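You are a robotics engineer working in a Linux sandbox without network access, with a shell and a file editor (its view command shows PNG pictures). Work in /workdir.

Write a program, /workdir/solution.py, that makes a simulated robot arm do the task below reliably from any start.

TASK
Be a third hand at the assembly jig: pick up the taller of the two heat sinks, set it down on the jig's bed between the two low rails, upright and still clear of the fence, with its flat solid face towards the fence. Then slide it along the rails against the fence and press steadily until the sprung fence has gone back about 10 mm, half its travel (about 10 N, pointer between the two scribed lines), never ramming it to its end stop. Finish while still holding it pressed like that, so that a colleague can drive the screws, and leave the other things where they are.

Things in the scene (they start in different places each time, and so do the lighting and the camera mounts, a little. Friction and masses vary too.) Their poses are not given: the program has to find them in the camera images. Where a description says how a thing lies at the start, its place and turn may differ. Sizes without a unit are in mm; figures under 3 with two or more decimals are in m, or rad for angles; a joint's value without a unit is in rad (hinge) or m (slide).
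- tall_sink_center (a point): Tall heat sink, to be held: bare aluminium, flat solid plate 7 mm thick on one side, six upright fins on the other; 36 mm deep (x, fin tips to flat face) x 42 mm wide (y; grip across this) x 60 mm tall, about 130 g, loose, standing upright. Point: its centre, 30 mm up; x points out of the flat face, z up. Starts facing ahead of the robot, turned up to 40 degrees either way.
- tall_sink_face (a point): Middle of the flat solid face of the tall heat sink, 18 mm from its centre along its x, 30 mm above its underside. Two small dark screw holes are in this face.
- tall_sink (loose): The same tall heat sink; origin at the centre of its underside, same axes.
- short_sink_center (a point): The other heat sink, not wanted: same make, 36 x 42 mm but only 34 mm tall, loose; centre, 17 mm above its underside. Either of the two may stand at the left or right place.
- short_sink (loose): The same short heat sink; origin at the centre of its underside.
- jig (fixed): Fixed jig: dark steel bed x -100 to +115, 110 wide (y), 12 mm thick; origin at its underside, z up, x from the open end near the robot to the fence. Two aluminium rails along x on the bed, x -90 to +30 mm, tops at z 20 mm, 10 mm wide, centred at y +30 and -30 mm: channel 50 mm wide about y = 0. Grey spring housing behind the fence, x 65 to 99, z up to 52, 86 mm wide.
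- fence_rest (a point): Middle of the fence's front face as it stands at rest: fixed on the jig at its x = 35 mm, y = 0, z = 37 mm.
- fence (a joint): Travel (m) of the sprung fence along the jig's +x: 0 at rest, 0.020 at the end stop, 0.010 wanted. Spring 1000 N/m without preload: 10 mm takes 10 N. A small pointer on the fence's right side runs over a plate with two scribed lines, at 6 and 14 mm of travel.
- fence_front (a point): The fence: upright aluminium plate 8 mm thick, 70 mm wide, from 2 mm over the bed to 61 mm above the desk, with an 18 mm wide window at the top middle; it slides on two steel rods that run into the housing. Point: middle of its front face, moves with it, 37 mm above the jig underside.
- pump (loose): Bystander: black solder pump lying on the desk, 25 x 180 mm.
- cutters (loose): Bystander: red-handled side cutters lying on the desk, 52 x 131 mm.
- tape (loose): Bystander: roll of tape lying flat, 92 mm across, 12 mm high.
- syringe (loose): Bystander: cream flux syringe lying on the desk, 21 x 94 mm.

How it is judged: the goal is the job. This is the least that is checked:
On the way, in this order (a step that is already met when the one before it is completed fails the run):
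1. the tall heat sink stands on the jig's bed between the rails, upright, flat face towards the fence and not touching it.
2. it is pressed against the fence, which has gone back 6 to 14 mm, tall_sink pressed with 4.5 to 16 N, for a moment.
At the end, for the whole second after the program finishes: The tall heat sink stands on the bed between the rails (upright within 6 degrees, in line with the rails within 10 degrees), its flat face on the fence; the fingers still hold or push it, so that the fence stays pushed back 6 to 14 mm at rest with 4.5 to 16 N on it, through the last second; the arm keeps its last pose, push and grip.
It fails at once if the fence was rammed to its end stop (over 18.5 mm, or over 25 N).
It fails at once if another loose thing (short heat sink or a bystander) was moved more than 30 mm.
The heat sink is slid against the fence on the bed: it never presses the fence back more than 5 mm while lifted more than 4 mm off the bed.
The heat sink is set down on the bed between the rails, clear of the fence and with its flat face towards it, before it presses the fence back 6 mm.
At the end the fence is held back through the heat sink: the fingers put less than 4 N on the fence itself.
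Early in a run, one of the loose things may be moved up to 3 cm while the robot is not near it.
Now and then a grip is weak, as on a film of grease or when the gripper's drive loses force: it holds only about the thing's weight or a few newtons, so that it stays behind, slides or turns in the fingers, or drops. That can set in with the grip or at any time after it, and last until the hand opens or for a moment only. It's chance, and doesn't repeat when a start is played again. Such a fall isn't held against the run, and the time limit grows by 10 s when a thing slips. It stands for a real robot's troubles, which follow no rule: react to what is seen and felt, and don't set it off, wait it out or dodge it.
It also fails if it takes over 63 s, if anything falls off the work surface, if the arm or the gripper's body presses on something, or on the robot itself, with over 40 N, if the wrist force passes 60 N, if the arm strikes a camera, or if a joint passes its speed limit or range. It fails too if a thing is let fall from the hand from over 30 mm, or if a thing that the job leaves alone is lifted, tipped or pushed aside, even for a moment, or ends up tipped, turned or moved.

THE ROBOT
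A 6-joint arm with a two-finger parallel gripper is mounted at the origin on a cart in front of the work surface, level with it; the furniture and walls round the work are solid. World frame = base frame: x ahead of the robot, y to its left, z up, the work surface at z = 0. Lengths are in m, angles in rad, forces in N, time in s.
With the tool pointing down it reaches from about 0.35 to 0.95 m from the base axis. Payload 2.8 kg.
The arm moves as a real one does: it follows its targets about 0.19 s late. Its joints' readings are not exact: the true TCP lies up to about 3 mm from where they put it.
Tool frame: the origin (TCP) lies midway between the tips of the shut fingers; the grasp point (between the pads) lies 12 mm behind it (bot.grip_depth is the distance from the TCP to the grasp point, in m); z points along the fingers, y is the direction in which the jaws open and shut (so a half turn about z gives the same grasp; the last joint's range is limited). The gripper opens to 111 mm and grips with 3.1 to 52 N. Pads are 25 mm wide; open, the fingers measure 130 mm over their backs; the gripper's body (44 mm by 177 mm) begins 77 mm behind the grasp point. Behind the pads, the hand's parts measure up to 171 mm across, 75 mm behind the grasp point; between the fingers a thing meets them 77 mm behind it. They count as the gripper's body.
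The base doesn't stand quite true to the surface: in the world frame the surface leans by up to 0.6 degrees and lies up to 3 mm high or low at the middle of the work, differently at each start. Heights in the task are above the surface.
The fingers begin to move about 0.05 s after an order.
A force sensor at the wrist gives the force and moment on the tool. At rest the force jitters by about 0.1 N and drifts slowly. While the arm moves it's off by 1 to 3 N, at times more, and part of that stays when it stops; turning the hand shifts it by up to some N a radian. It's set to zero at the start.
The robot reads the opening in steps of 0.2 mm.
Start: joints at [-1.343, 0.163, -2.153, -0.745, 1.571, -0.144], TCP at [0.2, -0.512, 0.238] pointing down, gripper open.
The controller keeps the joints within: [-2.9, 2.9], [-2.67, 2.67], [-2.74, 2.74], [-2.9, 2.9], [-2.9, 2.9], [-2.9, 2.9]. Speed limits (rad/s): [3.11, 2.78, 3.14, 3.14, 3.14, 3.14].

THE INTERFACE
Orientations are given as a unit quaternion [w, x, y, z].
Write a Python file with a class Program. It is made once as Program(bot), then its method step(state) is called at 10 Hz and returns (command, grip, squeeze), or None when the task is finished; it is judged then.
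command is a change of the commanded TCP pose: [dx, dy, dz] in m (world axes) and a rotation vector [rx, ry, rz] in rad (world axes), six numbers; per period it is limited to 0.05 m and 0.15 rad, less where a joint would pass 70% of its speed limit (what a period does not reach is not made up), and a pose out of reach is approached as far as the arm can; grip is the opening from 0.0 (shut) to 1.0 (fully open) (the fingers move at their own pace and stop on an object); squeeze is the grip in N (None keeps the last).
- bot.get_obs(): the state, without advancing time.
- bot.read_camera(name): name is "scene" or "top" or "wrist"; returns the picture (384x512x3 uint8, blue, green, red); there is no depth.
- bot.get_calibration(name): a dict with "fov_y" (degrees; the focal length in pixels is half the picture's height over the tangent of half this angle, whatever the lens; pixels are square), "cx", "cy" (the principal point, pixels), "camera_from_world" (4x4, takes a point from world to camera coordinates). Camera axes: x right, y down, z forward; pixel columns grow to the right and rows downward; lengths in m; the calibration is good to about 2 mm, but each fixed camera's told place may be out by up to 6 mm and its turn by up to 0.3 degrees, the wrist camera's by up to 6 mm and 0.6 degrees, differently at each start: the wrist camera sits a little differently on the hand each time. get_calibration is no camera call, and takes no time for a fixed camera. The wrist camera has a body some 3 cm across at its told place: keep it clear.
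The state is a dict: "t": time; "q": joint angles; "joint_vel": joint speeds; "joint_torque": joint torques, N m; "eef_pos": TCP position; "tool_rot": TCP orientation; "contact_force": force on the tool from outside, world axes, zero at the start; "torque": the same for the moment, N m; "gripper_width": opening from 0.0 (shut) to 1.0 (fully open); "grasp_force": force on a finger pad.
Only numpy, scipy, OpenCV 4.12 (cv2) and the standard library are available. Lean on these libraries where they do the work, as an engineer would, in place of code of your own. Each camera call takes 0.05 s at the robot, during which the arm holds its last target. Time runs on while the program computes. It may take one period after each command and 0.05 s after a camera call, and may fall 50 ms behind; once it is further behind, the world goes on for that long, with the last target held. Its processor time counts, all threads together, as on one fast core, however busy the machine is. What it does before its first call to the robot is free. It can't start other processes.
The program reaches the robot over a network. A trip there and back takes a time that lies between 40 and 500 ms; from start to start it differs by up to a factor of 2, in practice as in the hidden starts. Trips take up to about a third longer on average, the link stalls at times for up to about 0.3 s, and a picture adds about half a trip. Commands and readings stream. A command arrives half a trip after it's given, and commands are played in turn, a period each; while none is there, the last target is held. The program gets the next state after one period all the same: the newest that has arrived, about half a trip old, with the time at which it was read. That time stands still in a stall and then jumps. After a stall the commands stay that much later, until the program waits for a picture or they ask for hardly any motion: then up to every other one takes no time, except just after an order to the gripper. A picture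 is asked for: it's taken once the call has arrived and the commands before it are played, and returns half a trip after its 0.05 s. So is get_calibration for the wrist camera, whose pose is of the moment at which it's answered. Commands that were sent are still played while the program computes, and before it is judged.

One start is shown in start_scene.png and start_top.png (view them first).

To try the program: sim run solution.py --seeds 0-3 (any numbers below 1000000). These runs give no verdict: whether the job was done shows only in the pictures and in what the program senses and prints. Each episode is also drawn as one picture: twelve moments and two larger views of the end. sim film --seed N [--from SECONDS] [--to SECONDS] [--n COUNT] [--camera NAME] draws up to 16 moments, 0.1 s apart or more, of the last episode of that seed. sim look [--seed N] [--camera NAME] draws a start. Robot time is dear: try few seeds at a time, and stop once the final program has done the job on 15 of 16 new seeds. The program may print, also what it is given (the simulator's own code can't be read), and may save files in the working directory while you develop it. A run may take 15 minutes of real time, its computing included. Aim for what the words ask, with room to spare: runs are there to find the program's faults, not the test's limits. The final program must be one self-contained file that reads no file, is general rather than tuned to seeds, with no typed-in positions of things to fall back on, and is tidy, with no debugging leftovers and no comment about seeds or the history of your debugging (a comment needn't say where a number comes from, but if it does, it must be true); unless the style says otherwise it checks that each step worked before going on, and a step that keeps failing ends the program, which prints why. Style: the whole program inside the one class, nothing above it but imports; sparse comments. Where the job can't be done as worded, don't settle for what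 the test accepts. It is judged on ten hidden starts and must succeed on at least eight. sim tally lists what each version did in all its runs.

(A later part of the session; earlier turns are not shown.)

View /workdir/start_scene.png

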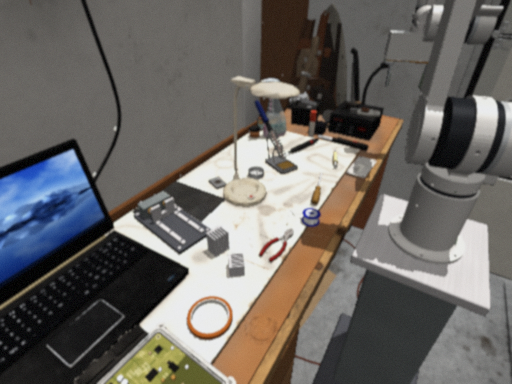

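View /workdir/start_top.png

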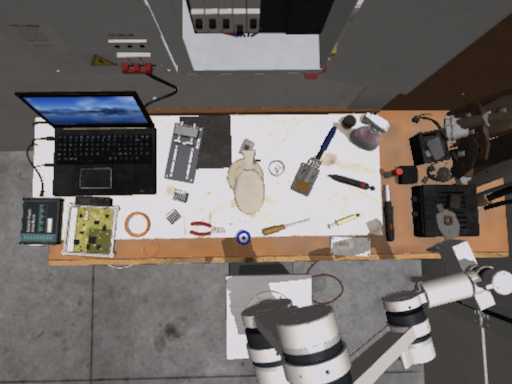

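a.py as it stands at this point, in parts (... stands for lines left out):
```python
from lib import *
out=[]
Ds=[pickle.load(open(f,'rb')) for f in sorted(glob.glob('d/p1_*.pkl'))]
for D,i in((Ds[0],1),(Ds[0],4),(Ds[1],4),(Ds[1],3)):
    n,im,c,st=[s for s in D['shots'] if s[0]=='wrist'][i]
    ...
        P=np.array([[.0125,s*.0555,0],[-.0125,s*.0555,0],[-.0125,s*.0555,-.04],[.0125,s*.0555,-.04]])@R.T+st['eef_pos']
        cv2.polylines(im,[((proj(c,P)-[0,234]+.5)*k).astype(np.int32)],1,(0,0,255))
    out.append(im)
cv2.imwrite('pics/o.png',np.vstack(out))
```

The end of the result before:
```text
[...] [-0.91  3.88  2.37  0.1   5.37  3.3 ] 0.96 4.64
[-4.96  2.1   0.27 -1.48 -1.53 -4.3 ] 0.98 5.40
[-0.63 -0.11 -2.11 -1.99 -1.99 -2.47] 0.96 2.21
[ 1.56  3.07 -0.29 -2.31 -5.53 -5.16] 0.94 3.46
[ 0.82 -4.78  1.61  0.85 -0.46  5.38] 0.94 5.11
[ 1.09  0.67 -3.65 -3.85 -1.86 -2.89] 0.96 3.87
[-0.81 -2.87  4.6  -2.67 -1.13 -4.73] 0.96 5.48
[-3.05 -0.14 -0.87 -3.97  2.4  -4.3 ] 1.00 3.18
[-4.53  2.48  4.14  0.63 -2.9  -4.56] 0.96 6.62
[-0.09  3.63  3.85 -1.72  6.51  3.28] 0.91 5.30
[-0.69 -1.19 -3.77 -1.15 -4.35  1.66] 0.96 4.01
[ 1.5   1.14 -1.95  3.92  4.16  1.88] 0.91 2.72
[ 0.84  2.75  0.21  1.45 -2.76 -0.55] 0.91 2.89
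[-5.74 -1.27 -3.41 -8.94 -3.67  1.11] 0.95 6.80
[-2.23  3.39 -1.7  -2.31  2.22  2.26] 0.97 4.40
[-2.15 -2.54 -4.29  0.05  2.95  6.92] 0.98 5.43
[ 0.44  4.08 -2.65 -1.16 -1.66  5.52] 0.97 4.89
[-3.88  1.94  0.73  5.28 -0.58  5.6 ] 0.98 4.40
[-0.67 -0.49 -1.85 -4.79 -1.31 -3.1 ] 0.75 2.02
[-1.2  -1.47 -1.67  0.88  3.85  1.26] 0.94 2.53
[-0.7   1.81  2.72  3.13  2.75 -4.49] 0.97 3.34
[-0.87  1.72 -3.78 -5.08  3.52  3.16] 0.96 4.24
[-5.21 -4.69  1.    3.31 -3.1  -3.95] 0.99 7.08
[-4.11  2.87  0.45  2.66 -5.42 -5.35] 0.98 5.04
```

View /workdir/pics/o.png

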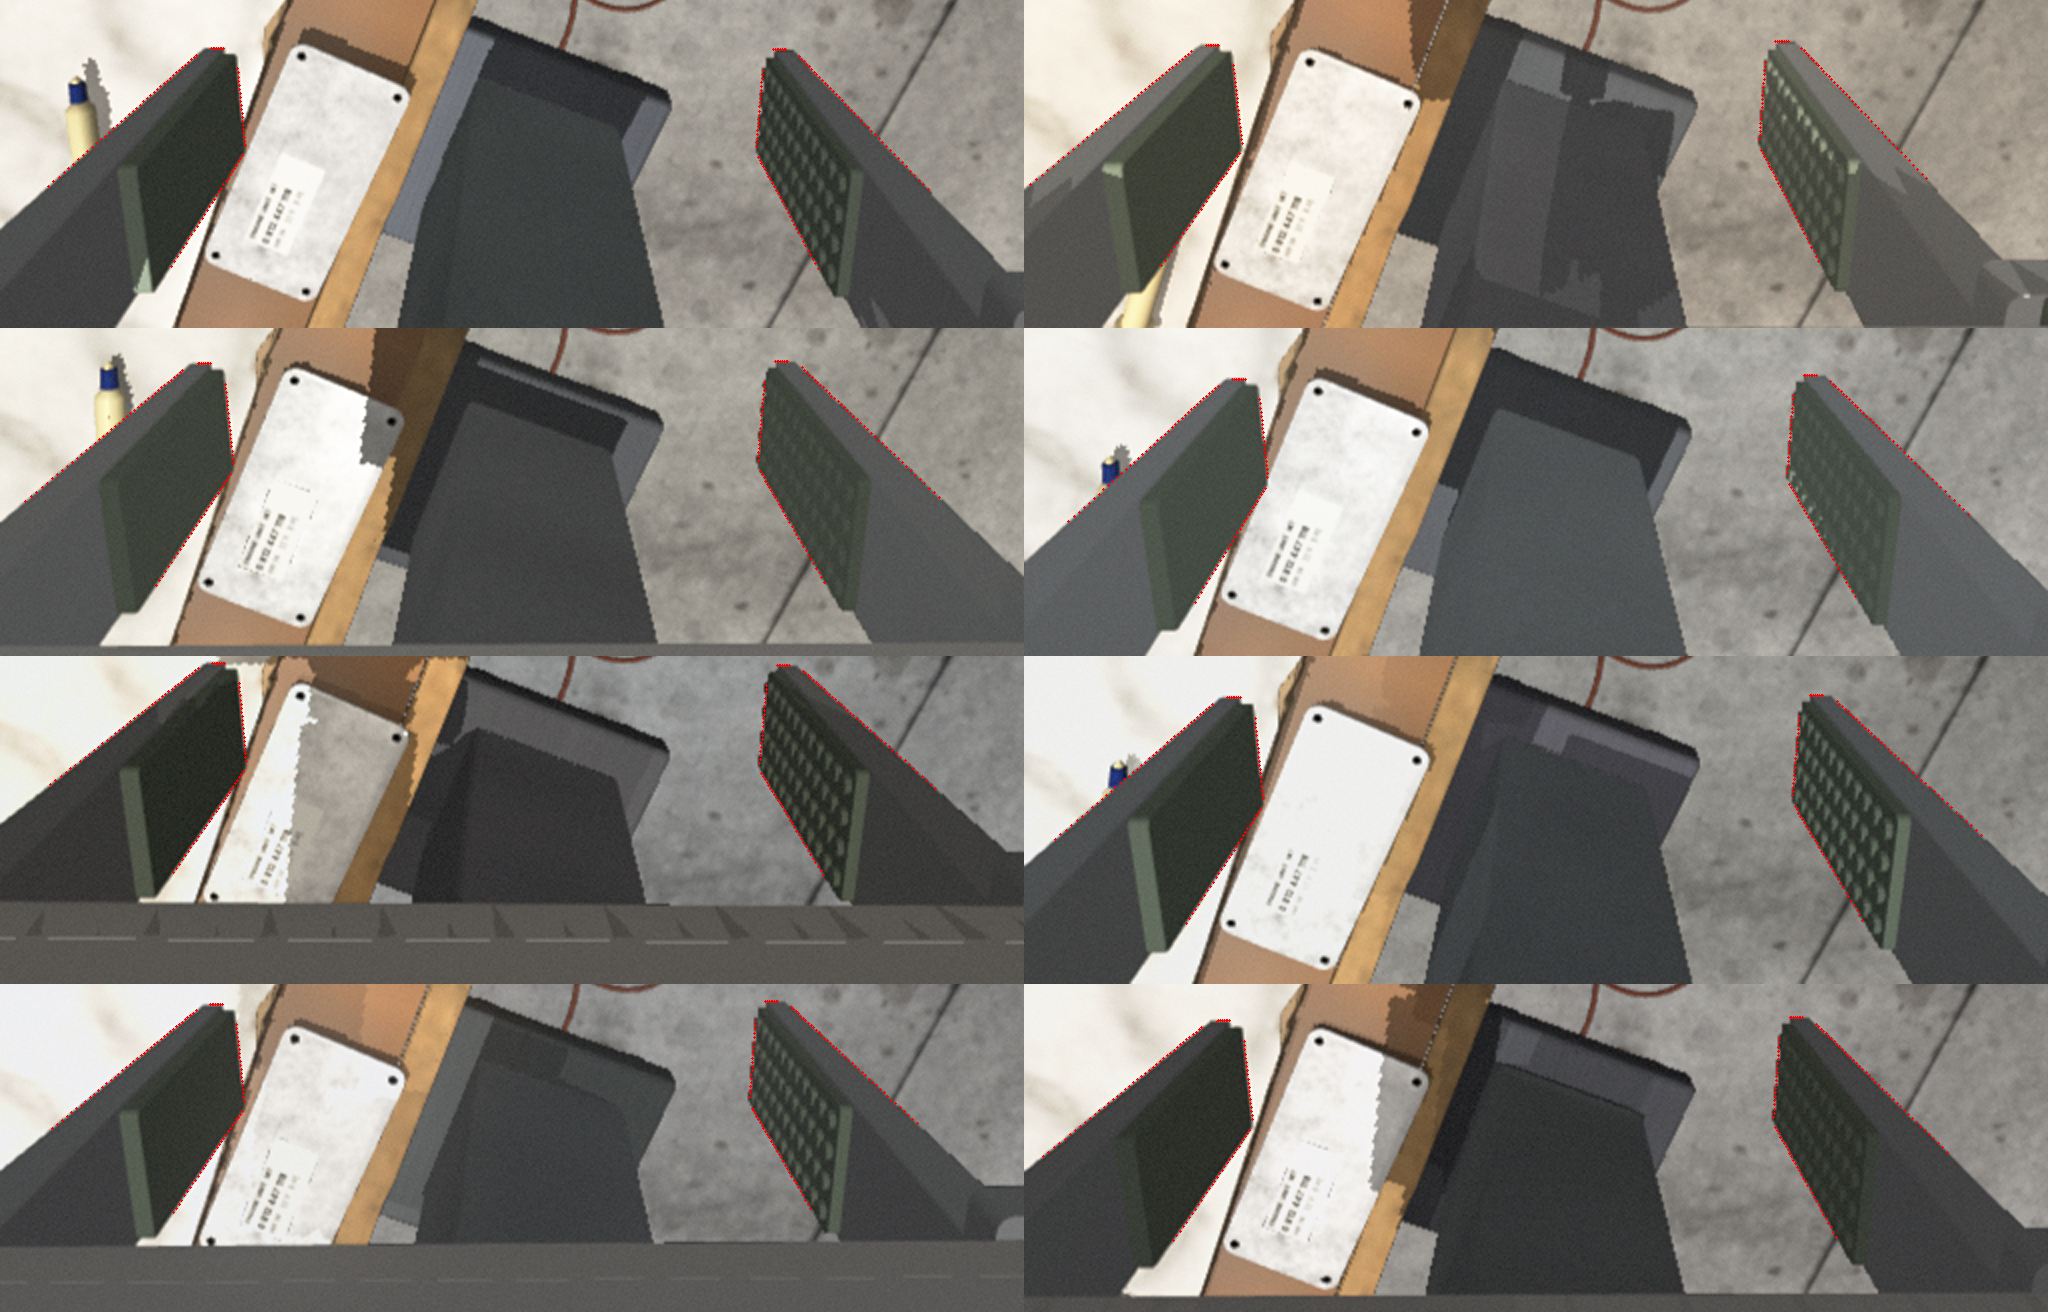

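```bash
cd /workdir; cat > solution.py <<'E'
import cv2
import numpy as np
from scipy.optimize import least_squares
from scipy.spatial.transform import Rotation


class Program:
    """Sets the tall heat sink on the jig's bed, slides it to the fence and holds it pressed.

    The job is a generator that yields one command per period. A hand pose is
    [x, y, z, yaw, pitch], where a positive pitch points the fingers forward.
    A heat sink's frame lies in the middle of its top.
    """

    TALL, SHORT, WIDTH, HALF_DEPTH = 0.060, 0.034, 0.042, 0.018
    BED, FENCE_X, TRAVEL, SPRING = 0.012, 0.035, 0.010, 1000.0
    SET_DOWN_X = -0.065
    STROKE, APPROACH_GAP = 0.111, 0.058
    CARRY_SQUEEZE, PRESS_SQUEEZE = 20.0, 35.0
    ATTEMPTS = 6

    SHOULDER, UPPER_ARM, FOREARM, SIDE_OFFSET, WRIST_LINK, HAND = 0.2974, 0.4162, 0.3506, 0.0791, 0.2192, 0.2319
    ELBOW_LIMIT = 2.74
    # The desk lamp is fixed furniture that overhangs the work: its head is kept out of, as an ellipsoid.
    LAMP_CENTRE, LAMP_RADII = (0.4375, 0.068, 0.338), (0.064, 0.046, 0.020)

    class Failure(Exception):
        pass

    def __init__(self, bot):
        cv2.setNumThreads(1)
        self.lamp = self.lamp_points()
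        self.sink_model = self.edge_points([(x, y, 0) for x, y in self.comb()], 1, 1.5)
        self.fence_model = np.vstack([self.rectangle(35, 43, y, y + 26, 61) for y in (-35, 9)])
        self.rail_model = np.vstack([self.rectangle(-90, 30, y - 5, y + 5, 20) for y in (-30, 30)])
        self.bot = bot
        self.state = bot.get_obs()
        self.hand = np.r_[self.state["eef_pos"], self.heading(self.tool_frame(self.state)), 0.0]
        self.turn = Rotation.from_quat(self.state["tool_rot"], scalar_first=True)
        self.gap, self.squeeze = self.STROKE, self.CARRY_SQUEEZE
        self.lens = self.camera_from_tool = self.jig = self.short = None
        self.job = self.run()

    def step(self, state):
        self.state = state
        try:
            command = next(self.job)
        except StopIteration:
            return None
        except self.Failure as reason:
            print(f"Stopped: {reason}")
            return None
        return command, self.gap / self.STROKE, self.squeeze

    # ---- The job ----

    def run(self):
        self.calibrate_wrist_camera()
        self.jig = self.find_jig()
        yield from self.swing_over_lamp()
        sink = yield from self.survey()
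        yield from self.measure_jig()
        sink = yield from self.inspect(sink)
        for _ in range(self.ATTEMPTS):
            if not self.in_channel(sink):
                sink = yield from self.transfer(sink)
            elif (yield from self.press(sink)):
                return
            else:
                sink = yield from self.back_off()
            sink = yield from self.find_again(sink)
        raise self.Failure("the heat sink could not be placed and held against the fence")

    def survey_pose(self, height):
        return np.array([self.jig[0, 3] - 0.18, max(self.jig[1, 3], self.LAMP_CENTRE[1] + 0.21), height, 0, 0])

    def swing_over_lamp(self):
        above = self.LAMP_CENTRE[2] + 0.07
        yield from self.move(np.r_[self.hand[:2], above, self.hand[3:]], 0.3)
        yield from self.move(self.survey_pose(above), 0.42, around_base=True)

    def survey(self):
        """Finds both heat sinks from above and returns the tall one."""
        for shift in ((0, 0), (0.03, 0.04), (-0.02, 0.02)):
            yield from self.move(self.survey_pose(0.27) + np.r_[shift, 0, 0, 0], 0.25)
            view = yield from self.look()
            centre = [*self.survey_pose(0)[:2], (self.TALL + self.SHORT) / 2]
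            sinks = sorted(self.find_sinks(view, centre, 0.20, 0, 1.0, 5), key=lambda sink: sink[2, 3])
            if len(sinks) == 2 and sinks[1][2, 3] - sinks[0][2, 3] > 0.012:
                self.short = sinks[0]
                return sinks[1]
            if len(sinks) == 1 and abs(sinks[0][2, 3] - self.TALL) < 0.008 and any(shift):
                return sinks[0]
        raise self.Failure("the tall heat sink was not found")

    def measure_jig(self):
        model = np.vstack([self.rail_model, self.fence_model])
        for back in (0.09, 0.11, 0.07):
            x, y = self.jig[0, 3] - back, self.survey_pose(0)[1]
            yield from self.move([x, y, 0.11, 0, 0.4], 0.22)
            view = yield from self.look()
            start = self.best_shift(view, model[::3], self.jig, (0.016, 0.016, 0), 0.002)
            jig, found = self.fit(view, model, start, [0.005] * 3 + [0.005, 0.005, 0.05], (6, 3, 2))
            if found > 0.6:
                self.jig = jig
                return
        raise self.Failure("the jig could not be measured with the wrist camera")

    def inspect(self, sink):
        """Measures the tall heat sink from just above it."""
        for _ in range(3):
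            above = np.r_[sink[:2, 3], sink[2, 3] + 0.025]
            yaw = self.heading(sink)
            pitch = self.best_pitch([(above, yaw)])[0]
            yield from self.travel(np.r_[above, yaw, pitch])
            view = yield from self.look()
            seen = self.nearest_tall(view, sink, 0.045)
            if seen is None:
                yield from self.travel(self.survey_pose(0.11))
                sink = yield from self.survey()
            elif np.linalg.norm(seen[:2, 3] - sink[:2, 3]) < 0.012:
                return seen
            else:
                sink = seen
        raise self.Failure("the tall heat sink is not standing where it can be picked up")

    def find_again(self, expected):
        """With the hand open, finds where the heat sink has come to stand."""
        view = yield from self.look()
        seen = self.nearest_tall(view, expected, 0.04)
        if seen is not None:
            local = self.apply(np.linalg.inv(self.hand_frame(self.hand, level=True)), seen[:3, 3])
            turned = abs(self.heading(seen) - self.hand[3])
            if abs(local[0]) < 0.03 and abs(local[1]) < 0.005 and turned < 0.2:
                return seen
            expected = seen
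        yield from self.rise()
        return (yield from self.inspect(expected))

    def in_channel(self, sink):
        local = np.linalg.inv(self.jig) @ sink
        return (-0.085 < local[0, 3] < 0.022 and abs(local[1, 3]) < 0.006 and abs(self.heading(local)) < 0.25
                and abs(local[2, 3] - self.BED - self.TALL) < 0.005)

    def transfer(self, sink):
        """Carries the heat sink to the channel and lets go; returns where it should then stand."""
        target = self.on_bed(self.SET_DOWN_X)
        grasp, carry_top = self.plan_transfer(sink, target)
        held = yield from self.grip(sink, grasp, self.CARRY_SQUEEZE)
        if held is None:
            yield from self.release()
            return sink
        standing = self.hand.copy()
        yield from self.move(standing + [0, 0, carry_top - sink[2, 3], 0, 0], 0.08)
        if not self.same_place(held, (yield from self.held_pose(held))):
            print("The heat sink slipped as it was lifted.")
            yield from self.touch_down(standing[2])
            yield from self.release()
            return sink

        over = self.hand_for(target, held)
        over[2] = self.hand[2]
        yield from self.move(over, 0.15, stop=self.grip_lost)
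        now = yield from self.held_pose(held)
        if now is None:
            print("The heat sink slipped on the way to the jig.")
            fallen = self.hand_frame(self.hand) @ held
            fallen[2, 3] = self.TALL + self.BED / 2
            yield from self.release()
            return fallen

        target = self.on_bed(self.SET_DOWN_X)
        down = self.hand_for(target, now)
        yield from self.move(np.r_[down[:2], self.hand[2], down[3:]], 0.05)
        yield from self.touch_down(down[2])
        yield from self.release()
        return target

    def plan_transfer(self, sink, target):
        """Picks the grasp with most room for the arm, preferring a high grip that clears low things."""
        carry_top = self.jig[2, 3] + 0.029 + self.TALL
        if self.short is not None:
            path = np.linspace(sink[:2, 3], target[:2, 3], 30)
            if np.linalg.norm(path - self.short[:2, 3], axis=1).min() < 0.065:
                carry_top = self.jig[2, 3] + self.SHORT + 0.010 + self.TALL
        carry_top = max(carry_top, sink[2, 3] + 0.015)
        yaws = np.linspace(self.heading(sink), self.heading(target), 5)
        path = np.linspace(np.r_[sink[:2, 3], carry_top], np.r_[target[:2, 3], carry_top], 5)
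        tops = [(sink[:3, 3], yaws[0]), *zip(path, yaws)]
        options = []
        for depth in (0.024, 0.033, 0.042):
            pitch, merit = self.best_pitch([(top - [0, 0, depth], yaw) for top, yaw in tops])
            options.append((merit - 0.2 * depth, depth, pitch))
        _, depth, pitch = max(options)
        return (0.002 + 0.4 * depth * np.tan(pitch), depth, pitch), carry_top

    def press(self, sink):
        """Grips the heat sink low, slides it up to the fence and presses; True once it holds steadily."""
        ahead, depth = -0.004, 0.042
        contact_x = self.FENCE_X - self.HALF_DEPTH
        yaw = self.heading(self.jig)
        tips = [self.on_bed(x + ahead)[:3, 3] - [0, 0, depth] for x in (self.SET_DOWN_X, contact_x + self.TRAVEL)]
        pitch = self.best_pitch([(tip, yaw) for tip in tips])[0]
        held = yield from self.grip(sink, (ahead, depth, pitch), self.PRESS_SQUEEZE)
        if held is None:
            return False
        unloaded = yield from self.mean_force()
        yield from self.slide(contact_x - 0.004, held, unloaded, 0.035)
        now = yield from self.held_pose(held)
        if not self.same_place(held, now):
            print("The heat sink slipped while sliding.")
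            return False

        goal = contact_x + self.TRAVEL
        for _ in range(4):
            yield from self.slide(goal, held, unloaded, 0.010)
            view = yield from self.look()
            travel = self.fence_travel(view)
            now = self.see_held(view, held)
            push = self.push((yield from self.mean_force()) - unloaded)
            if not self.same_place(held, now) or push < 0.5 * self.SPRING * self.TRAVEL:
                print("The heat sink slipped while pressing.")
                return False
            if travel is None:
                travel = push / self.SPRING
            if abs(travel - self.TRAVEL) < 0.0012 and abs(push - self.SPRING * travel) < 3.5:
                print(f"Holding: fence back {1000 * travel:.1f} mm, pushing with {push:.1f} N.")
                return True
            goal += np.clip(self.TRAVEL - travel, -0.003, 0.003)
        return False

    def slide(self, x, held, unloaded, speed):
        """Moves the held heat sink along the channel to x, keeping it lightly on the bed."""
        goal = self.hand_for(self.on_bed(x), held)
        goal[4] = self.hand[4]
        for pose in self.path(goal, speed):
            force = self.state["contact_force"] - unloaded
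            if self.push(force) > 15 or np.linalg.norm(force) > 25:
                return
            pose[2] = self.hand[2] + np.clip(0.00002 * (force[2] - 1.5), -0.0001, 0.0002)
            yield self.command(pose)

    def back_off(self):
        """Unloads the fence before letting go; returns where the heat sink should then stand."""
        x = self.apply(np.linalg.inv(self.jig), self.hand[:3])[0]
        retreat = max(0.0, x - (self.FENCE_X - self.HALF_DEPTH - 0.016))
        yield from self.move(self.hand - retreat * np.r_[self.jig[:2, 0], 0, 0, 0], 0.03)
        yield from self.release()
        return self.on_bed(x - retreat)

    # ---- Gripping ----

    def grip(self, sink, grasp, squeeze):
        """Closes on the standing heat sink; returns its pose in the tool frame, or None."""
        ahead, depth, pitch = grasp
        yaw = self.heading(sink)
        pose = np.r_[sink[:3, 3] + [ahead * np.cos(yaw), ahead * np.sin(yaw), -depth], yaw, pitch]
        yield from self.set_gap(self.APPROACH_GAP)
        if self.hand[2] > sink[2, 3]:
            yield from self.move(np.r_[pose[:2], sink[2, 3] + 0.010, pose[3:]], 0.1)
        free = self.state["contact_force"]

        def blocked():
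            return np.linalg.norm(self.state["contact_force"] - free) > 8

        yield from self.move(pose, 0.07, stop=blocked)
        yield from self.settle()
        if blocked():
            yield from self.rise()
            return None
        self.gap, self.squeeze = 0.0, squeeze
        yield from self.fingers_at_rest(self.WIDTH + 0.002)
        return (yield from self.held_pose(np.linalg.inv(self.hand_frame(pose)) @ sink))

    def grip_lost(self):
        return abs(self.state["gripper_width"] * self.STROKE - self.WIDTH) > 0.003

    def held_pose(self, expected):
        return self.see_held((yield from self.look()), expected)

    def see_held(self, view, expected):
        if self.grip_lost():
            return None
        guess = view["tool"] @ expected
        sinks = self.find_sinks(view, guess[:3, 3], 0.015, self.heading(guess), 0.07, 1)
        return np.linalg.inv(view["tool"]) @ sinks[0] if sinks else None

    @staticmethod
    def same_place(before, now):
        return now is not None and np.linalg.norm(now[:3, 3] - before[:3, 3]) < 0.003

    def touch_down(self, z):
        """Lowers the held heat sink until it is felt to stand, about where the hand is at height z."""
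        free = yield from self.mean_force()

        def touched():
            return self.state["contact_force"][2] - free[2] > 3 or self.grip_lost()

        yield from self.move(np.r_[self.hand[:2], min(z + 0.002, self.hand[2]), self.hand[3:]], 0.03, stop=touched)
        while not touched() and self.hand[2] > z - 0.004:
            yield self.command(self.hand - [0, 0, 0.0003, 0, 0])

    def release(self):
        yield from self.set_gap(self.APPROACH_GAP)

    def set_gap(self, gap):
        if gap != self.gap:
            self.gap = gap
            yield from self.fingers_at_rest(gap + 0.002, gap - 0.002)

    def fingers_at_rest(self, widest, narrowest=0.0):
        for _ in range(20):
            before = self.state
            yield self.command(self.hand)
            gap = self.state["gripper_width"] * self.STROKE
            still = self.state["t"] > before["t"] and abs(gap - before["gripper_width"] * self.STROKE) < 0.0005
            if still and narrowest <= gap <= widest:
                return

    def mean_force(self):
        readings = []
        for _ in range(2):
            yield self.command(self.hand)
            readings.append(self.state["contact_force"])
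        return np.mean(readings, axis=0)

    def push(self, force):
        return -force @ self.jig[:3, 0]

    # ---- Moving ----

    def command(self, pose):
        turn = Rotation.from_matrix(self.hand_frame(pose)[:3, :3])
        change = np.r_[pose[:3] - self.hand[:3], (turn * self.turn.inv()).as_rotvec()]
        self.hand, self.turn = np.array(pose), turn
        return change

    def path(self, goal, speed, around_base=False):
        """Poses, one per period, that ease to the goal at no more than the given speed."""
        ends = np.array([self.hand, goal], float)
        length = np.linalg.norm(ends[1, :3] - ends[0, :3])
        if around_base:
            ends[:, :2] = np.c_[np.hypot(ends[:, 0], ends[:, 1]), np.arctan2(ends[:, 1], ends[:, 0])]
            length = ends[:, 0].max() * abs(ends[1, 1] - ends[0, 1])
        seconds = max(length / speed, abs(ends[1, 3:] - ends[0, 3:]).max() / 0.8)
        rates = np.convolve(np.ones(int(10 * seconds) + 1), np.hanning(7 if speed > 0.05 else 4)[1:-1])
        poses = ends[0] + np.outer(np.cumsum(rates) / rates.sum(), ends[1] - ends[0])
        if around_base:
            poses[:, :2] = poses[:, :1] * np.c_[np.cos(poses[:, 1]), np.sin(poses[:, 1])]
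        return poses

    def move(self, goal, speed, around_base=False, stop=None):
        for pose in self.path(goal, speed, around_base):
            if stop and stop():
                return
            yield self.command(pose)

    def travel(self, goal):
        """Moves above the things on the desk, by a detour if the straight way passes near the lamp."""
        goal = np.array(goal, float)
        room = [self.clearance(pose[:3], *pose[3:]) for pose in np.linspace(self.hand, goal, 10)]
        if min(room) < min(room[0], room[-1], 0.02) - 0.003:
            via = self.survey_pose(max(goal[2], 0.09))
            via[3:] = (self.hand[3] + goal[3]) / 2, 0.2
            yield from self.move(via, 0.2)
        yield from self.move(goal, 0.2)

    def rise(self):
        """Lifts the open fingers over the heat sink's top, leaning the hand as the lamp demands."""
        above = np.r_[self.hand[:2], max(self.hand[2], self.jig[2, 3] + self.BED + self.TALL + 0.015)]
        pitch = self.best_pitch([(above, self.hand[3])])[0]
        yield from self.move(np.r_[self.hand[:4], pitch], 0.08)
        yield from self.move(np.r_[above, self.hand[3], pitch], 0.08)

    def settle(self):
        for _ in range(15):
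            yield self.command(self.hand)
            arrived = np.linalg.norm(self.state["eef_pos"] - self.hand[:3]) < 0.003
            if arrived and abs(self.state["joint_vel"]).max() < 0.03:
                return

    # ---- Frames ----

    @staticmethod
    def frame(position, rotvec=(0, 0, 0)):
        pose = np.eye(4)
        pose[:3, :3] = cv2.Rodrigues(np.array(rotvec, float))[0]
        pose[:3, 3] = position
        return pose

    @staticmethod
    def apply(pose, points):
        return np.asarray(points) @ pose[:3, :3].T + pose[:3, 3]

    @staticmethod
    def heading(pose):
        return np.arctan2(pose[1, 0], pose[0, 0])

    def tool_frame(self, state):
        return self.frame(state["eef_pos"], Rotation.from_quat(state["tool_rot"], scalar_first=True).as_rotvec())

    def hand_frame(self, pose, level=False):
        lean = self.frame((0, 0, 0), (0, 0 if level else -pose[4], 0))
        return self.frame(pose[:3], (0, 0, pose[3])) @ lean @ np.diag([1.0, -1, -1, 1])

    def on_bed(self, x):
        return self.frame(self.apply(self.jig, (x, 0, self.BED + self.TALL)), (0, 0, self.heading(self.jig)))

    def hand_for(self, sink, held):
        """Hand pose, at the present pitch, that brings the held heat sink to the given place."""
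        pose = np.r_[0, 0, 0, self.heading(sink), self.hand[4]]
        pose[:3] = sink[:3, 3] - self.apply(self.hand_frame(pose), held[:3, 3])
        return pose

    # ---- Room for the arm ----

    def lamp_points(self):
        around, up = np.meshgrid(np.linspace(0, 2 * np.pi, 40, endpoint=False), np.linspace(-1.4, 1.4, 11))
        sphere = np.stack([np.cos(up) * np.cos(around), np.cos(up) * np.sin(around), np.sin(up)], axis=-1)
        head = sphere.reshape(-1, 3) * self.LAMP_RADII + self.LAMP_CENTRE
        neck = [np.add(self.LAMP_CENTRE, (x, 0.024, 0)) for x in np.linspace(0.06, 0.13, 8)]
        return np.vstack([head, neck])

    def lamp_to_cylinder(self, start, end, radius):
        length = np.linalg.norm(end - start)
        along = (self.lamp - start) @ (end - start) / length
        across = np.sqrt(np.maximum(np.sum((self.lamp - start) ** 2, axis=1) - along ** 2, 0))
        return self.least_distance(np.c_[abs(along - length / 2) - length / 2, across - radius])

    @staticmethod
    def least_distance(excess):
        return np.min(np.linalg.norm(np.maximum(excess, 0), axis=1) + np.minimum(excess.max(axis=1), 0))

    def clearance(self, tip, yaw, pitch):
        """Least room between the arm and the lamp, the base column or the elbow's limit."""
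        tool = self.hand_frame(np.r_[tip, yaw, pitch])
        jaws, fingers, up = tool[:3, 1], tool[:3, 2], np.array([0, 0, 1.0])
        wrist = tip - self.HAND * fingers
        swing = np.arctan2(wrist[1], wrist[0]) - np.arcsin(self.SIDE_OFFSET / np.hypot(*wrist[:2]))
        out, side = np.array([np.cos(swing), np.sin(swing), 0]), np.array([-np.sin(swing), np.cos(swing), 0])
        link = np.cross(fingers, side)
        joint4 = wrist - self.SIDE_OFFSET * side - self.WRIST_LINK * link / np.linalg.norm(link)
        reach, rise = joint4 @ out, joint4[2] - self.SHOULDER
        bend = np.arccos(np.clip((reach ** 2 + rise ** 2 - self.UPPER_ARM ** 2 - self.FOREARM ** 2)
                                 / (2 * self.UPPER_ARM * self.FOREARM), -1, 1))
        lean = np.arctan2(reach, rise) - np.arctan2(self.FOREARM * np.sin(bend),
                                                    self.UPPER_ARM + self.FOREARM * np.cos(bend))
        elbow = self.SHOULDER * up + self.UPPER_ARM * (np.sin(lean) * out + np.cos(lean) * up)
        along = (elbow - joint4) / self.FOREARM
        local = (self.lamp - joint4) @ np.c_[along, np.cross(side, along), side]
        body = tip - 0.125 * fingers
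        return min(
            self.least_distance(abs(local - [self.FOREARM / 2, 0, 0.02]) - [self.FOREARM / 2, 0.039, 0.013]),
            self.lamp_to_cylinder(joint4 - 0.057 * side, joint4 + 0.096 * side, 0.043),
            self.lamp_to_cylinder(joint4 + self.SIDE_OFFSET * side, wrist, 0.034),
            self.lamp_to_cylinder(wrist - 0.062 * fingers, wrist + 0.07 * fingers, 0.033),
            self.lamp_to_cylinder(elbow, elbow + 0.17 * side, 0.07),
            self.lamp_to_cylinder(body - 0.089 * jaws, body + 0.089 * jaws, 0.043),
            reach - 0.115,
            0.3 * (self.ELBOW_LIMIT - bend))

    def best_pitch(self, places):
        """The pitch that leaves the arm most room at all (tip, yaw) places, and its merit."""
        def merit(pitch):
            room = min(self.clearance(tip, yaw, pitch) for tip, yaw in places)
            return min(room, 0.03) - 0.008 * abs(pitch - 0.3)

        return max(((pitch, merit(pitch)) for pitch in np.arange(-0.2, 0.46, 0.05)), key=lambda pair: pair[1])

    # ---- Seeing ----

    @staticmethod
    def make_view(picture, calibration, camera):
        focal = picture.shape[0] / 2 / np.tan(np.radians(calibration["fov_y"]) / 2)
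        matrix = np.array([[focal, 0, calibration["cx"]], [0, focal, calibration["cy"]], [0, 0, 1]])
        grey = cv2.cvtColor(picture, cv2.COLOR_BGR2GRAY).astype(np.float32)
        return {"grey": grey * np.float32(100 / np.percentile(grey, 95)), "projection": matrix @ camera[:3]}

    def look(self):
        yield from self.settle()
        picture = self.bot.read_camera("wrist")
        self.state = self.bot.get_obs()
        tool = self.tool_frame(self.state)
        return dict(self.make_view(picture, self.lens, self.camera_from_tool @ np.linalg.inv(tool)), tool=tool)

    def calibrate_wrist_camera(self):
        """Corrects the told camera mount by fitting the outline of the open fingers."""
        self.lens = self.bot.get_calibration("wrist")
        told = self.lens["camera_from_world"] @ self.tool_frame(self.state)
        lines = []
        for side, pad in ((1, 56.3), (-1, -55.5)):
            lines += [self.edge_points([(9, pad, -1.6), (-10, pad, -1.6)], -side, 1),
                      self.edge_points([(-11, pad, -3), (-11, pad, -42)], -side, 1.3),
                      self.edge_points([(12.5, side * 66.1, -55), (12.5, side * 63, -3)], -side, 1.3),
                      self.edge_points([(12.5, side * 61.5, 0), (12.5, side * 58.5, 0)], -side, 0.4)]
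        model = np.vstack(lines)
        model[:, :3], model[:, 3:6] = self.apply(told, model[:, :3]), model[:, 3:6] @ told[:3, :3].T
        for _ in range(3):
            view = self.make_view(self.bot.read_camera("wrist"), self.lens, np.eye(4))
            start = self.best_shift(view, model[::3], np.eye(4), (0.008, 0.008, 0.004), 0.002)
            correction, found = self.fit(view, model, start, [0.004] * 6, (6, 3, 2))
            if found > 0.6:
                self.camera_from_tool = correction @ told
                return
        raise self.Failure("the fingers were not recognised in the wrist camera")

    def find_jig(self):
        """Rough pose of the jig from the top camera."""
        calibration = self.bot.get_calibration("top")
        template = np.zeros((110, 200), np.float32)
        template[20:30, 10:130] = template[80:90, 10:130] = template[20:90, 135:143] = 1
        template[12:98, 165:199] = 0.5
        template = cv2.GaussianBlur(cv2.resize(template, (50, 28), interpolation=cv2.INTER_AREA), (0, 0), 0.6)
        for _ in range(3):
            view = self.make_view(self.bot.read_camera("top"), calibration, calibration["camera_from_world"])
            score, jig = self.match(view, template, 0.004, (0.6, 0, 0.02), 0.42, np.arange(-0.7, 0.71, 0.04), 1)[0]
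            if score > 0.5:
                jig[2, 3] = 0
                return jig
        raise self.Failure("the jig was not found")

    def find_sinks(self, view, centre, radius, yaw, yaw_range, candidates):
        fine = np.zeros((420, 360), np.uint8)
        cv2.fillPoly(fine, [np.int32(10 * (np.array(self.comb()) + (18, 21)))], 255)
        template = cv2.resize(fine, (36, 42), interpolation=cv2.INTER_AREA).astype(np.float32)
        template = cv2.GaussianBlur(template, (0, 0), 0.6)
        yaws = yaw + np.arange(-yaw_range, yaw_range + 0.01, 0.07)
        sinks = []
        for _, start in self.match(view, template, 0.001, centre, radius, yaws, candidates):
            sink, found = self.fit(view, self.sink_model, start, [0.02] * 3 + [0.005, 0.005, 0.1], (2.5, 2, 1.5))
            if found > 0.55:
                sinks.append(sink)
        return sinks

    def nearest_tall(self, view, expected, radius):
        sinks = self.find_sinks(view, expected[:3, 3], radius, self.heading(expected), 0.7, 2)
        tall = [sink for sink in sinks if abs(sink[2, 3] - self.jig[2, 3] - self.TALL - self.BED / 2) < 0.016]
        return min(tall, key=lambda sink: np.linalg.norm(sink[:2, 3] - expected[:2, 3]), default=None)

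    def fence_travel(self, view):
        start = self.best_shift(view, self.fence_model, self.jig @ self.frame((0.009, 0, 0)), (0.011, 0, 0), 0.0005)
        fence, found = self.fit(view, self.fence_model, start, [0.002, 0.001, 0.0002] + [0.0002] * 3, (2, 1.5))
        return (np.linalg.inv(self.jig) @ fence)[0, 3] if found > 0.4 else None

    def match(self, view, template, pixel, centre, radius, yaws, count):
        """Best separate (score, pose) matches of a plan-view template in the level plane through centre."""
        size = np.array(template.shape[::-1]) + 2 * int(radius / pixel)
        corner = -pixel * (size - 1) / 2
        plane = np.array([[pixel, 0, corner[0]], [0, pixel, corner[1]], [0, 0, 0], [0, 0, 1]])
        hits = []
        for yaw in yaws:
            pose = self.frame(centre, (0, 0, yaw))
            plan = cv2.warpPerspective(view["grey"], view["projection"] @ pose @ plane, size.tolist(),
                                       flags=cv2.INTER_LINEAR | cv2.WARP_INVERSE_MAP, borderMode=cv2.BORDER_REFLECT)
            scores = cv2.matchTemplate(plan, template, cv2.TM_CCOEFF_NORMED)
            for _ in range(count):
                _, score, _, spot = cv2.minMaxLoc(scores)
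                hits.append((score, pose @ self.frame([*pixel * (np.array(spot) - int(radius / pixel)), 0])))
                cv2.circle(scores, spot, int(0.03 / pixel), -1, cv2.FILLED)
        best = []
        for score, pose in sorted(hits, key=lambda hit: -hit[0]):
            if len(best) < count and all(np.linalg.norm(pose[:3, 3] - kept[:3, 3]) > 0.03 for _, kept in best):
                best.append((score, pose))
        return best

    def best_shift(self, view, edges, start, extents, step):
        def contrast(pose):
            return np.minimum(self.edge_strength(view, edges, pose, offsets)[2].max(axis=1), 15).mean()

        offsets = np.linspace(-2000 * step, 2000 * step, 7)
        grid = np.meshgrid(*[np.arange(-extent, extent + step / 2, step) for extent in extents])
        return max((start @ self.frame(shift) for shift in np.reshape(grid, (3, -1)).T), key=contrast)

    def fit(self, view, edges, start, spread, reaches):
        """The pose that lays the model's edges on the picture's, and the share of them found there."""
        def moved(change):
            return start @ self.frame(*np.split(change * spread, 2))

        def misses(change):
            return np.sum((self.project(view, edges[:, :3], moved(change)) - targets) * normals, axis=1)

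        def residuals(change):
            return np.r_[weights * np.arcsinh(4 * misses(change) / reach), change]

        solution = np.zeros(6)
        for reach in reaches:
            offsets = np.arange(-reach, reach + 0.01, 0.25)
            pixels, normals, strength = self.edge_strength(view, edges, moved(solution), offsets)
            best = np.argmax(strength * (1 - 0.5 * (offsets / reach) ** 2), axis=1)
            peaks = strength[np.arange(len(best)), best]
            targets = pixels + offsets[best, None] * normals
            weights = np.clip((peaks - 2) / 10, 0, 1)
            solution = least_squares(residuals, solution, ftol=1e-3, max_nfev=10).x
        return moved(solution), np.mean((peaks > 4) & (abs(misses(solution)) < 0.8))

    def edge_strength(self, view, edges, pose, offsets):
        """Rise in brightness across each model edge point, at pixel offsets along its normal."""
        def brightness(spots):
            return cv2.remap(view["grey"], spots.astype(np.float32), None, cv2.INTER_LINEAR, borderValue=np.nan)

        pixels = self.project(view, edges[:, :3], pose)
        along = self.project(view, edges[:, :3] + 0.001 * edges[:, 3:6], pose) - pixels
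        normals = edges[:, 6:] * np.c_[along[:, 1], -along[:, 0]] / np.linalg.norm(along, axis=1, keepdims=True)
        places = pixels[:, None] + offsets[None, :, None] * normals[:, None]
        rise = brightness(places + 0.7 * normals[:, None]) - brightness(places - 0.7 * normals[:, None])
        return pixels, normals, np.fmax(rise, 0)

    @staticmethod
    def project(view, points, pose):
        projection = view["projection"] @ pose
        image = points @ projection[:, :3].T + projection[:, 3]
        return image[:, :2] / image[:, 2:]

    @staticmethod
    def edge_points(corners_mm, polarity, step_mm):
        """Rows of point, tangent and polarity (1: brighter on the left) along a polyline."""
        rows = []
        corners = np.array(corners_mm, float)
        for start, end in zip(corners[:-1], corners[1:]):
            length = np.linalg.norm(end - start)
            count = max(1, int(length / step_mm))
            for share in (np.arange(count) + 0.5) / count:
                rows.append([*(start + share * (end - start)) / 1000, *(end - start) / length, polarity])
        return np.array(rows)

    def rectangle(self, x0, x1, y0, y1, z):
        return self.edge_points([(x0, y0, z), (x1, y0, z), (x1, y1, z), (x0, y1, z), (x0, y0, z)], 1, 2)

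    @staticmethod
    def comb():
        """Outline in mm of a heat sink's top: the plate and six fins."""
        corners = [(18, -21), (18, 21)]
        for y in np.linspace(21, -18, 6):
            corners += [(11, y), (-18, y), (-18, y - 3), (11, y - 3)]
        return corners + [corners[0]]
E
cat > t3.py <<'E'
from lib import *
from solution import Program
import time
np.set_printoptions(precision=2,suppress=True,linewidth=150)
class Bot:
    def __init__(s,D):s.D=D
    def get_obs(s):return s.D['obs']
    def get_calibration(s,n):return s.D[n][1]
    def read_camera(s,n):return s.D[n][0]
class P(Program):
    def fit(s,*a):
        r=super().fit(*a);print('   fit',r[0][:3,3]*1e3,np.degrees(Rot.from_matrix(r[0][:3,:3]).as_rotvec()),'%.2f'%r[1]);s.fits.append((a[1],*r));return r
    def match(s,*a):
        r=super().match(*a);print('   match',np.array([x[0] for x in r]));return r
def draw(p,im,view,k=2):
    im=cv2.resize(im,None,fx=k,fy=k,interpolation=cv2.INTER_CUBIC)
    for e,T,f in p.fits:
        for x in p.project(view,e[:,:3],T): im[tuple(np.clip(((x[::-1]+.5)*k).astype(int),0,[384*k-1,512*k-1]))]=(0,0,255) if f>.55 else (255,0,0)
    p.fits=[];return im
if __name__=='__main__':
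  fs=sorted(glob.glob('d/s_*.pkl'));out=[]
  Ds=[pickle.load(open(f,'rb')) for f in fs]
  for D in Ds:
    p=P(Bot(D));p.fits=[];t=time.time();p.calibrate_wrist_camera();t1=time.time();j=p.find_jig();print(j[:2,3]*1e3,p.heading(j),t1-t,time.time()-t1)
  for f in sorted(glob.glob('d/p1_*.pkl')):
    D1=pickle.load(open(f,'rb'));D=[D for D in Ds if np.allclose(D['top'][1]['camera_from_world'],D1['top'][1]['camera_from_world'])][0]
    p=P(Bot(D));p.fits=[];p.calibrate_wrist_camera();p.jig=p.find_jig();p.fits=[]
    M=p.lens['camera_from_world']@p.tool_frame(D['obs'])
    for i,(n,im,c,st) in enumerate([s for s in D1['shots'] if s[0]=='wrist']):
        view=p.make_view(im,c,p.camera_from_tool@np.linalg.inv(M)@c['camera_from_world']);t=time.time();print(i)
        if i in(1,2,3): p.find_sinks(view,[.42,.28,.047],.2,0,1,5)
        if i>3:
            model=np.vstack([p.rail_model,p.fence_model]);s=p.best_shift(view,model[::3],p.jig,(.016,.016,0),.002);p.fit(view,model,s,[0.005]*3+[0.005,0.005,0.05],(6,3,2))
        print(time.time()-t);im=draw(p,im,view)
        if i in(2,3,4):out.append(im)
  cv2.imwrite('pics/o.png',np.vstack([np.hstack([out[i],out[i+3]]) for i in range(3)]))
E
python3 t3.py
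```

View /workdir/pics/o.png

```text
   fit [-1.05  3.98  2.41] [0.05 0.35 0.18] 0.95
   match [0.67]
[563.05 274.68] -0.21999999999999947 0.20953130722045898 0.19899630546569824
   fit [-4.99  2.09  0.31] [-0.08 -0.08 -0.26] 0.95
   match [0.68]
[590.05 301.09] 0.22000000000000086 0.20158028602600098 0.18468594551086426
   fit [-0.69 -0.11 -2.13] [-0.11 -0.09 -0.15] 0.96
   match [0.74]
[609.81 237.01] 0.06000000000000071 0.20009231567382812 0.19913077354431152
   fit [ 1.56  3.06 -0.32] [-0.14 -0.31 -0.28] 0.94
   match [0.8]
[613.34 242.94] -0.21999999999999947 0.19028258323669434 0.20844531059265137
   fit [ 0.8  -4.89  1.7 ] [ 0.01 -0.02  0.31] 0.93
   match [0.66]
[545.97 302.91] -0.09999999999999942 0.2659261226654053 0.23893308639526367
   fit [ 1.06  0.79 -3.69] [-0.18 -0.11 -0.17] 0.95
   match [0.63]
[597.07 284.69] -0.05999999999999939 0.2591724395751953 0.26215672492980957
   fit [-1.04 -2.87  4.51] [-0.15  0.02 -0.27] 0.92
   match [0.75]
[574.63 240.43] -0.1799999999999995 0.2905409336090088 0.23435211181640625
   fit [-3.24 -0.2  -0.83] [-0.24  0.18 -0.28] 1.00
   match [0.75]
[609.17 237.04] -0.13999999999999946 0.22092390060424805 0.2360062599182129
   fit [ 1.56  3.06 -0.32] [-0.14 -0.31 -0.28] 0.94
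   match [0.8]
0
4.2438507080078125e-05
1
   match [0.94 0.59 0.56 0.54 0.54]
   fit [410.7  381.17  62.16] [ 0.06  0.05 20.18] 0.96
   fit [439.58 255.01  37.01] [-0.    0.    0.16] 0.12
   fit [440.03 108.98  37.37] [-0.   0.  -0.2] 0.13
   fit [218.33 159.85  48.7 ] [-0.02  0.01  0.18] 0.06
   fit [481.52 350.52  50.07] [  0.     0.   -17.27] 0.03
0.772676944732666
2
   match [0.91 0.7  0.54 0.52 0.51]
   fit [408.61 381.06  63.46] [ 0.14  0.05 20.13] 0.95
   fit [445.68 180.79  37.97] [ -0.01   0.07 -56.63] 0.86
   fit [476.32 348.41  51.47] [  0.    -0.   -16.73] 0.01
   fit [427.64 255.41  46.98] [ 0.   -0.   -0.54] 0.05
   fit [340.37  74.07  43.13] [ -0.    -0.01 -44.42] 0.07
0.8243813514709473
3
   match [0.78 0.76 0.68 0.62 0.62]
   fit [445.82 181.03  38.2 ] [  0.01   0.06 -56.52] 0.71
   fit [446.67 158.69  48.76] [ 0.02  0.02 61.63] 0.03
   fit [246.81 203.5   47.  ] [ 0.  0. 55.] 0.00
   fit [408.64 381.44  64.61] [ 0.07  0.1  20.03] 0.81
   fit [286.79 384.01  47.  ] [  0.     0.   -17.19] 0.00
0.8033592700958252
4
   fit [603.39 238.     3.24] [  0.26   0.28 -14.31] 0.99
0.1557469367980957
5
   fit [603.94 238.32   3.96] [  0.27   0.26 -14.32] 0.97
0.13306355476379395
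6
   fit [603.74 238.21   3.67] [  0.27   0.33 -14.33] 0.98
0.16658520698547363
   fit [-4.99  2.09  0.31] [-0.08 -0.08 -0.26] 0.95
   match [0.68]
0
1.811981201171875e-05
1
   match [0.9  0.86 0.54 0.53 0.52]
   fit [452.46 263.36  57.88] [ -0.04   0.   -28.61] 0.90
   fit [363.47 150.85  36.71] [ -0.04   0.04 -12.46] 0.86
   fit [221.71 184.22  56.17] [-0.07  0.03 -1.22] 0.10
   fit [482.41 343.59  60.18] [  0.     0.   -24.08] 0.01
   fit [617.64 160.02  47.  ] [ 0.    0.   -1.15] 0.00
0.44765377044677734
2
   match [0.9  0.68 0.53 0.53 0.51]
   fit [450.88 263.36  59.52] [  0.     0.02 -28.82] 0.82
   fit [175.87 280.18  47.  ] [ 0.    0.   34.95] 0.00
   fit [476.83 343.36  56.1 ] [  0.   -0.  -24.3] 0.03
   fit [248.86 171.7   47.  ] [ 0.    0.   18.91] 0.00
   fit [378.08 345.94  49.52] [-0.    0.    1.58] 0.06
0.5064754486083984
3
   match [0.85 0.82 0.72 0.58 0.52]
   fit [451.25 264.2   60.95] [ -0.02   0.   -28.62] 0.82
   fit [239.84 268.12  47.  ] [ 0.    0.   26.93] 0.00
   fit [451.3   70.24  47.  ] [ 0.    0.   30.94] 0.00
   fit [218.95 416.12  47.  ] [0.   0.   2.86] 0.00
   fit [602.56 206.33  47.  ] [ 0.    0.   -1.15] 0.00
0.4480621814727783
4
   fit [587.99 289.46  -2.06] [-0.19  0.76 12.31] 0.98
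0.12428832054138184
5
   fit [588.55 289.82  -1.5 ] [-0.11  0.81 12.39] 0.99
0.14427733421325684
6
   fit [588.46 289.55  -1.73] [-0.18  0.75 12.37] 0.94
0.14875197410583496
```

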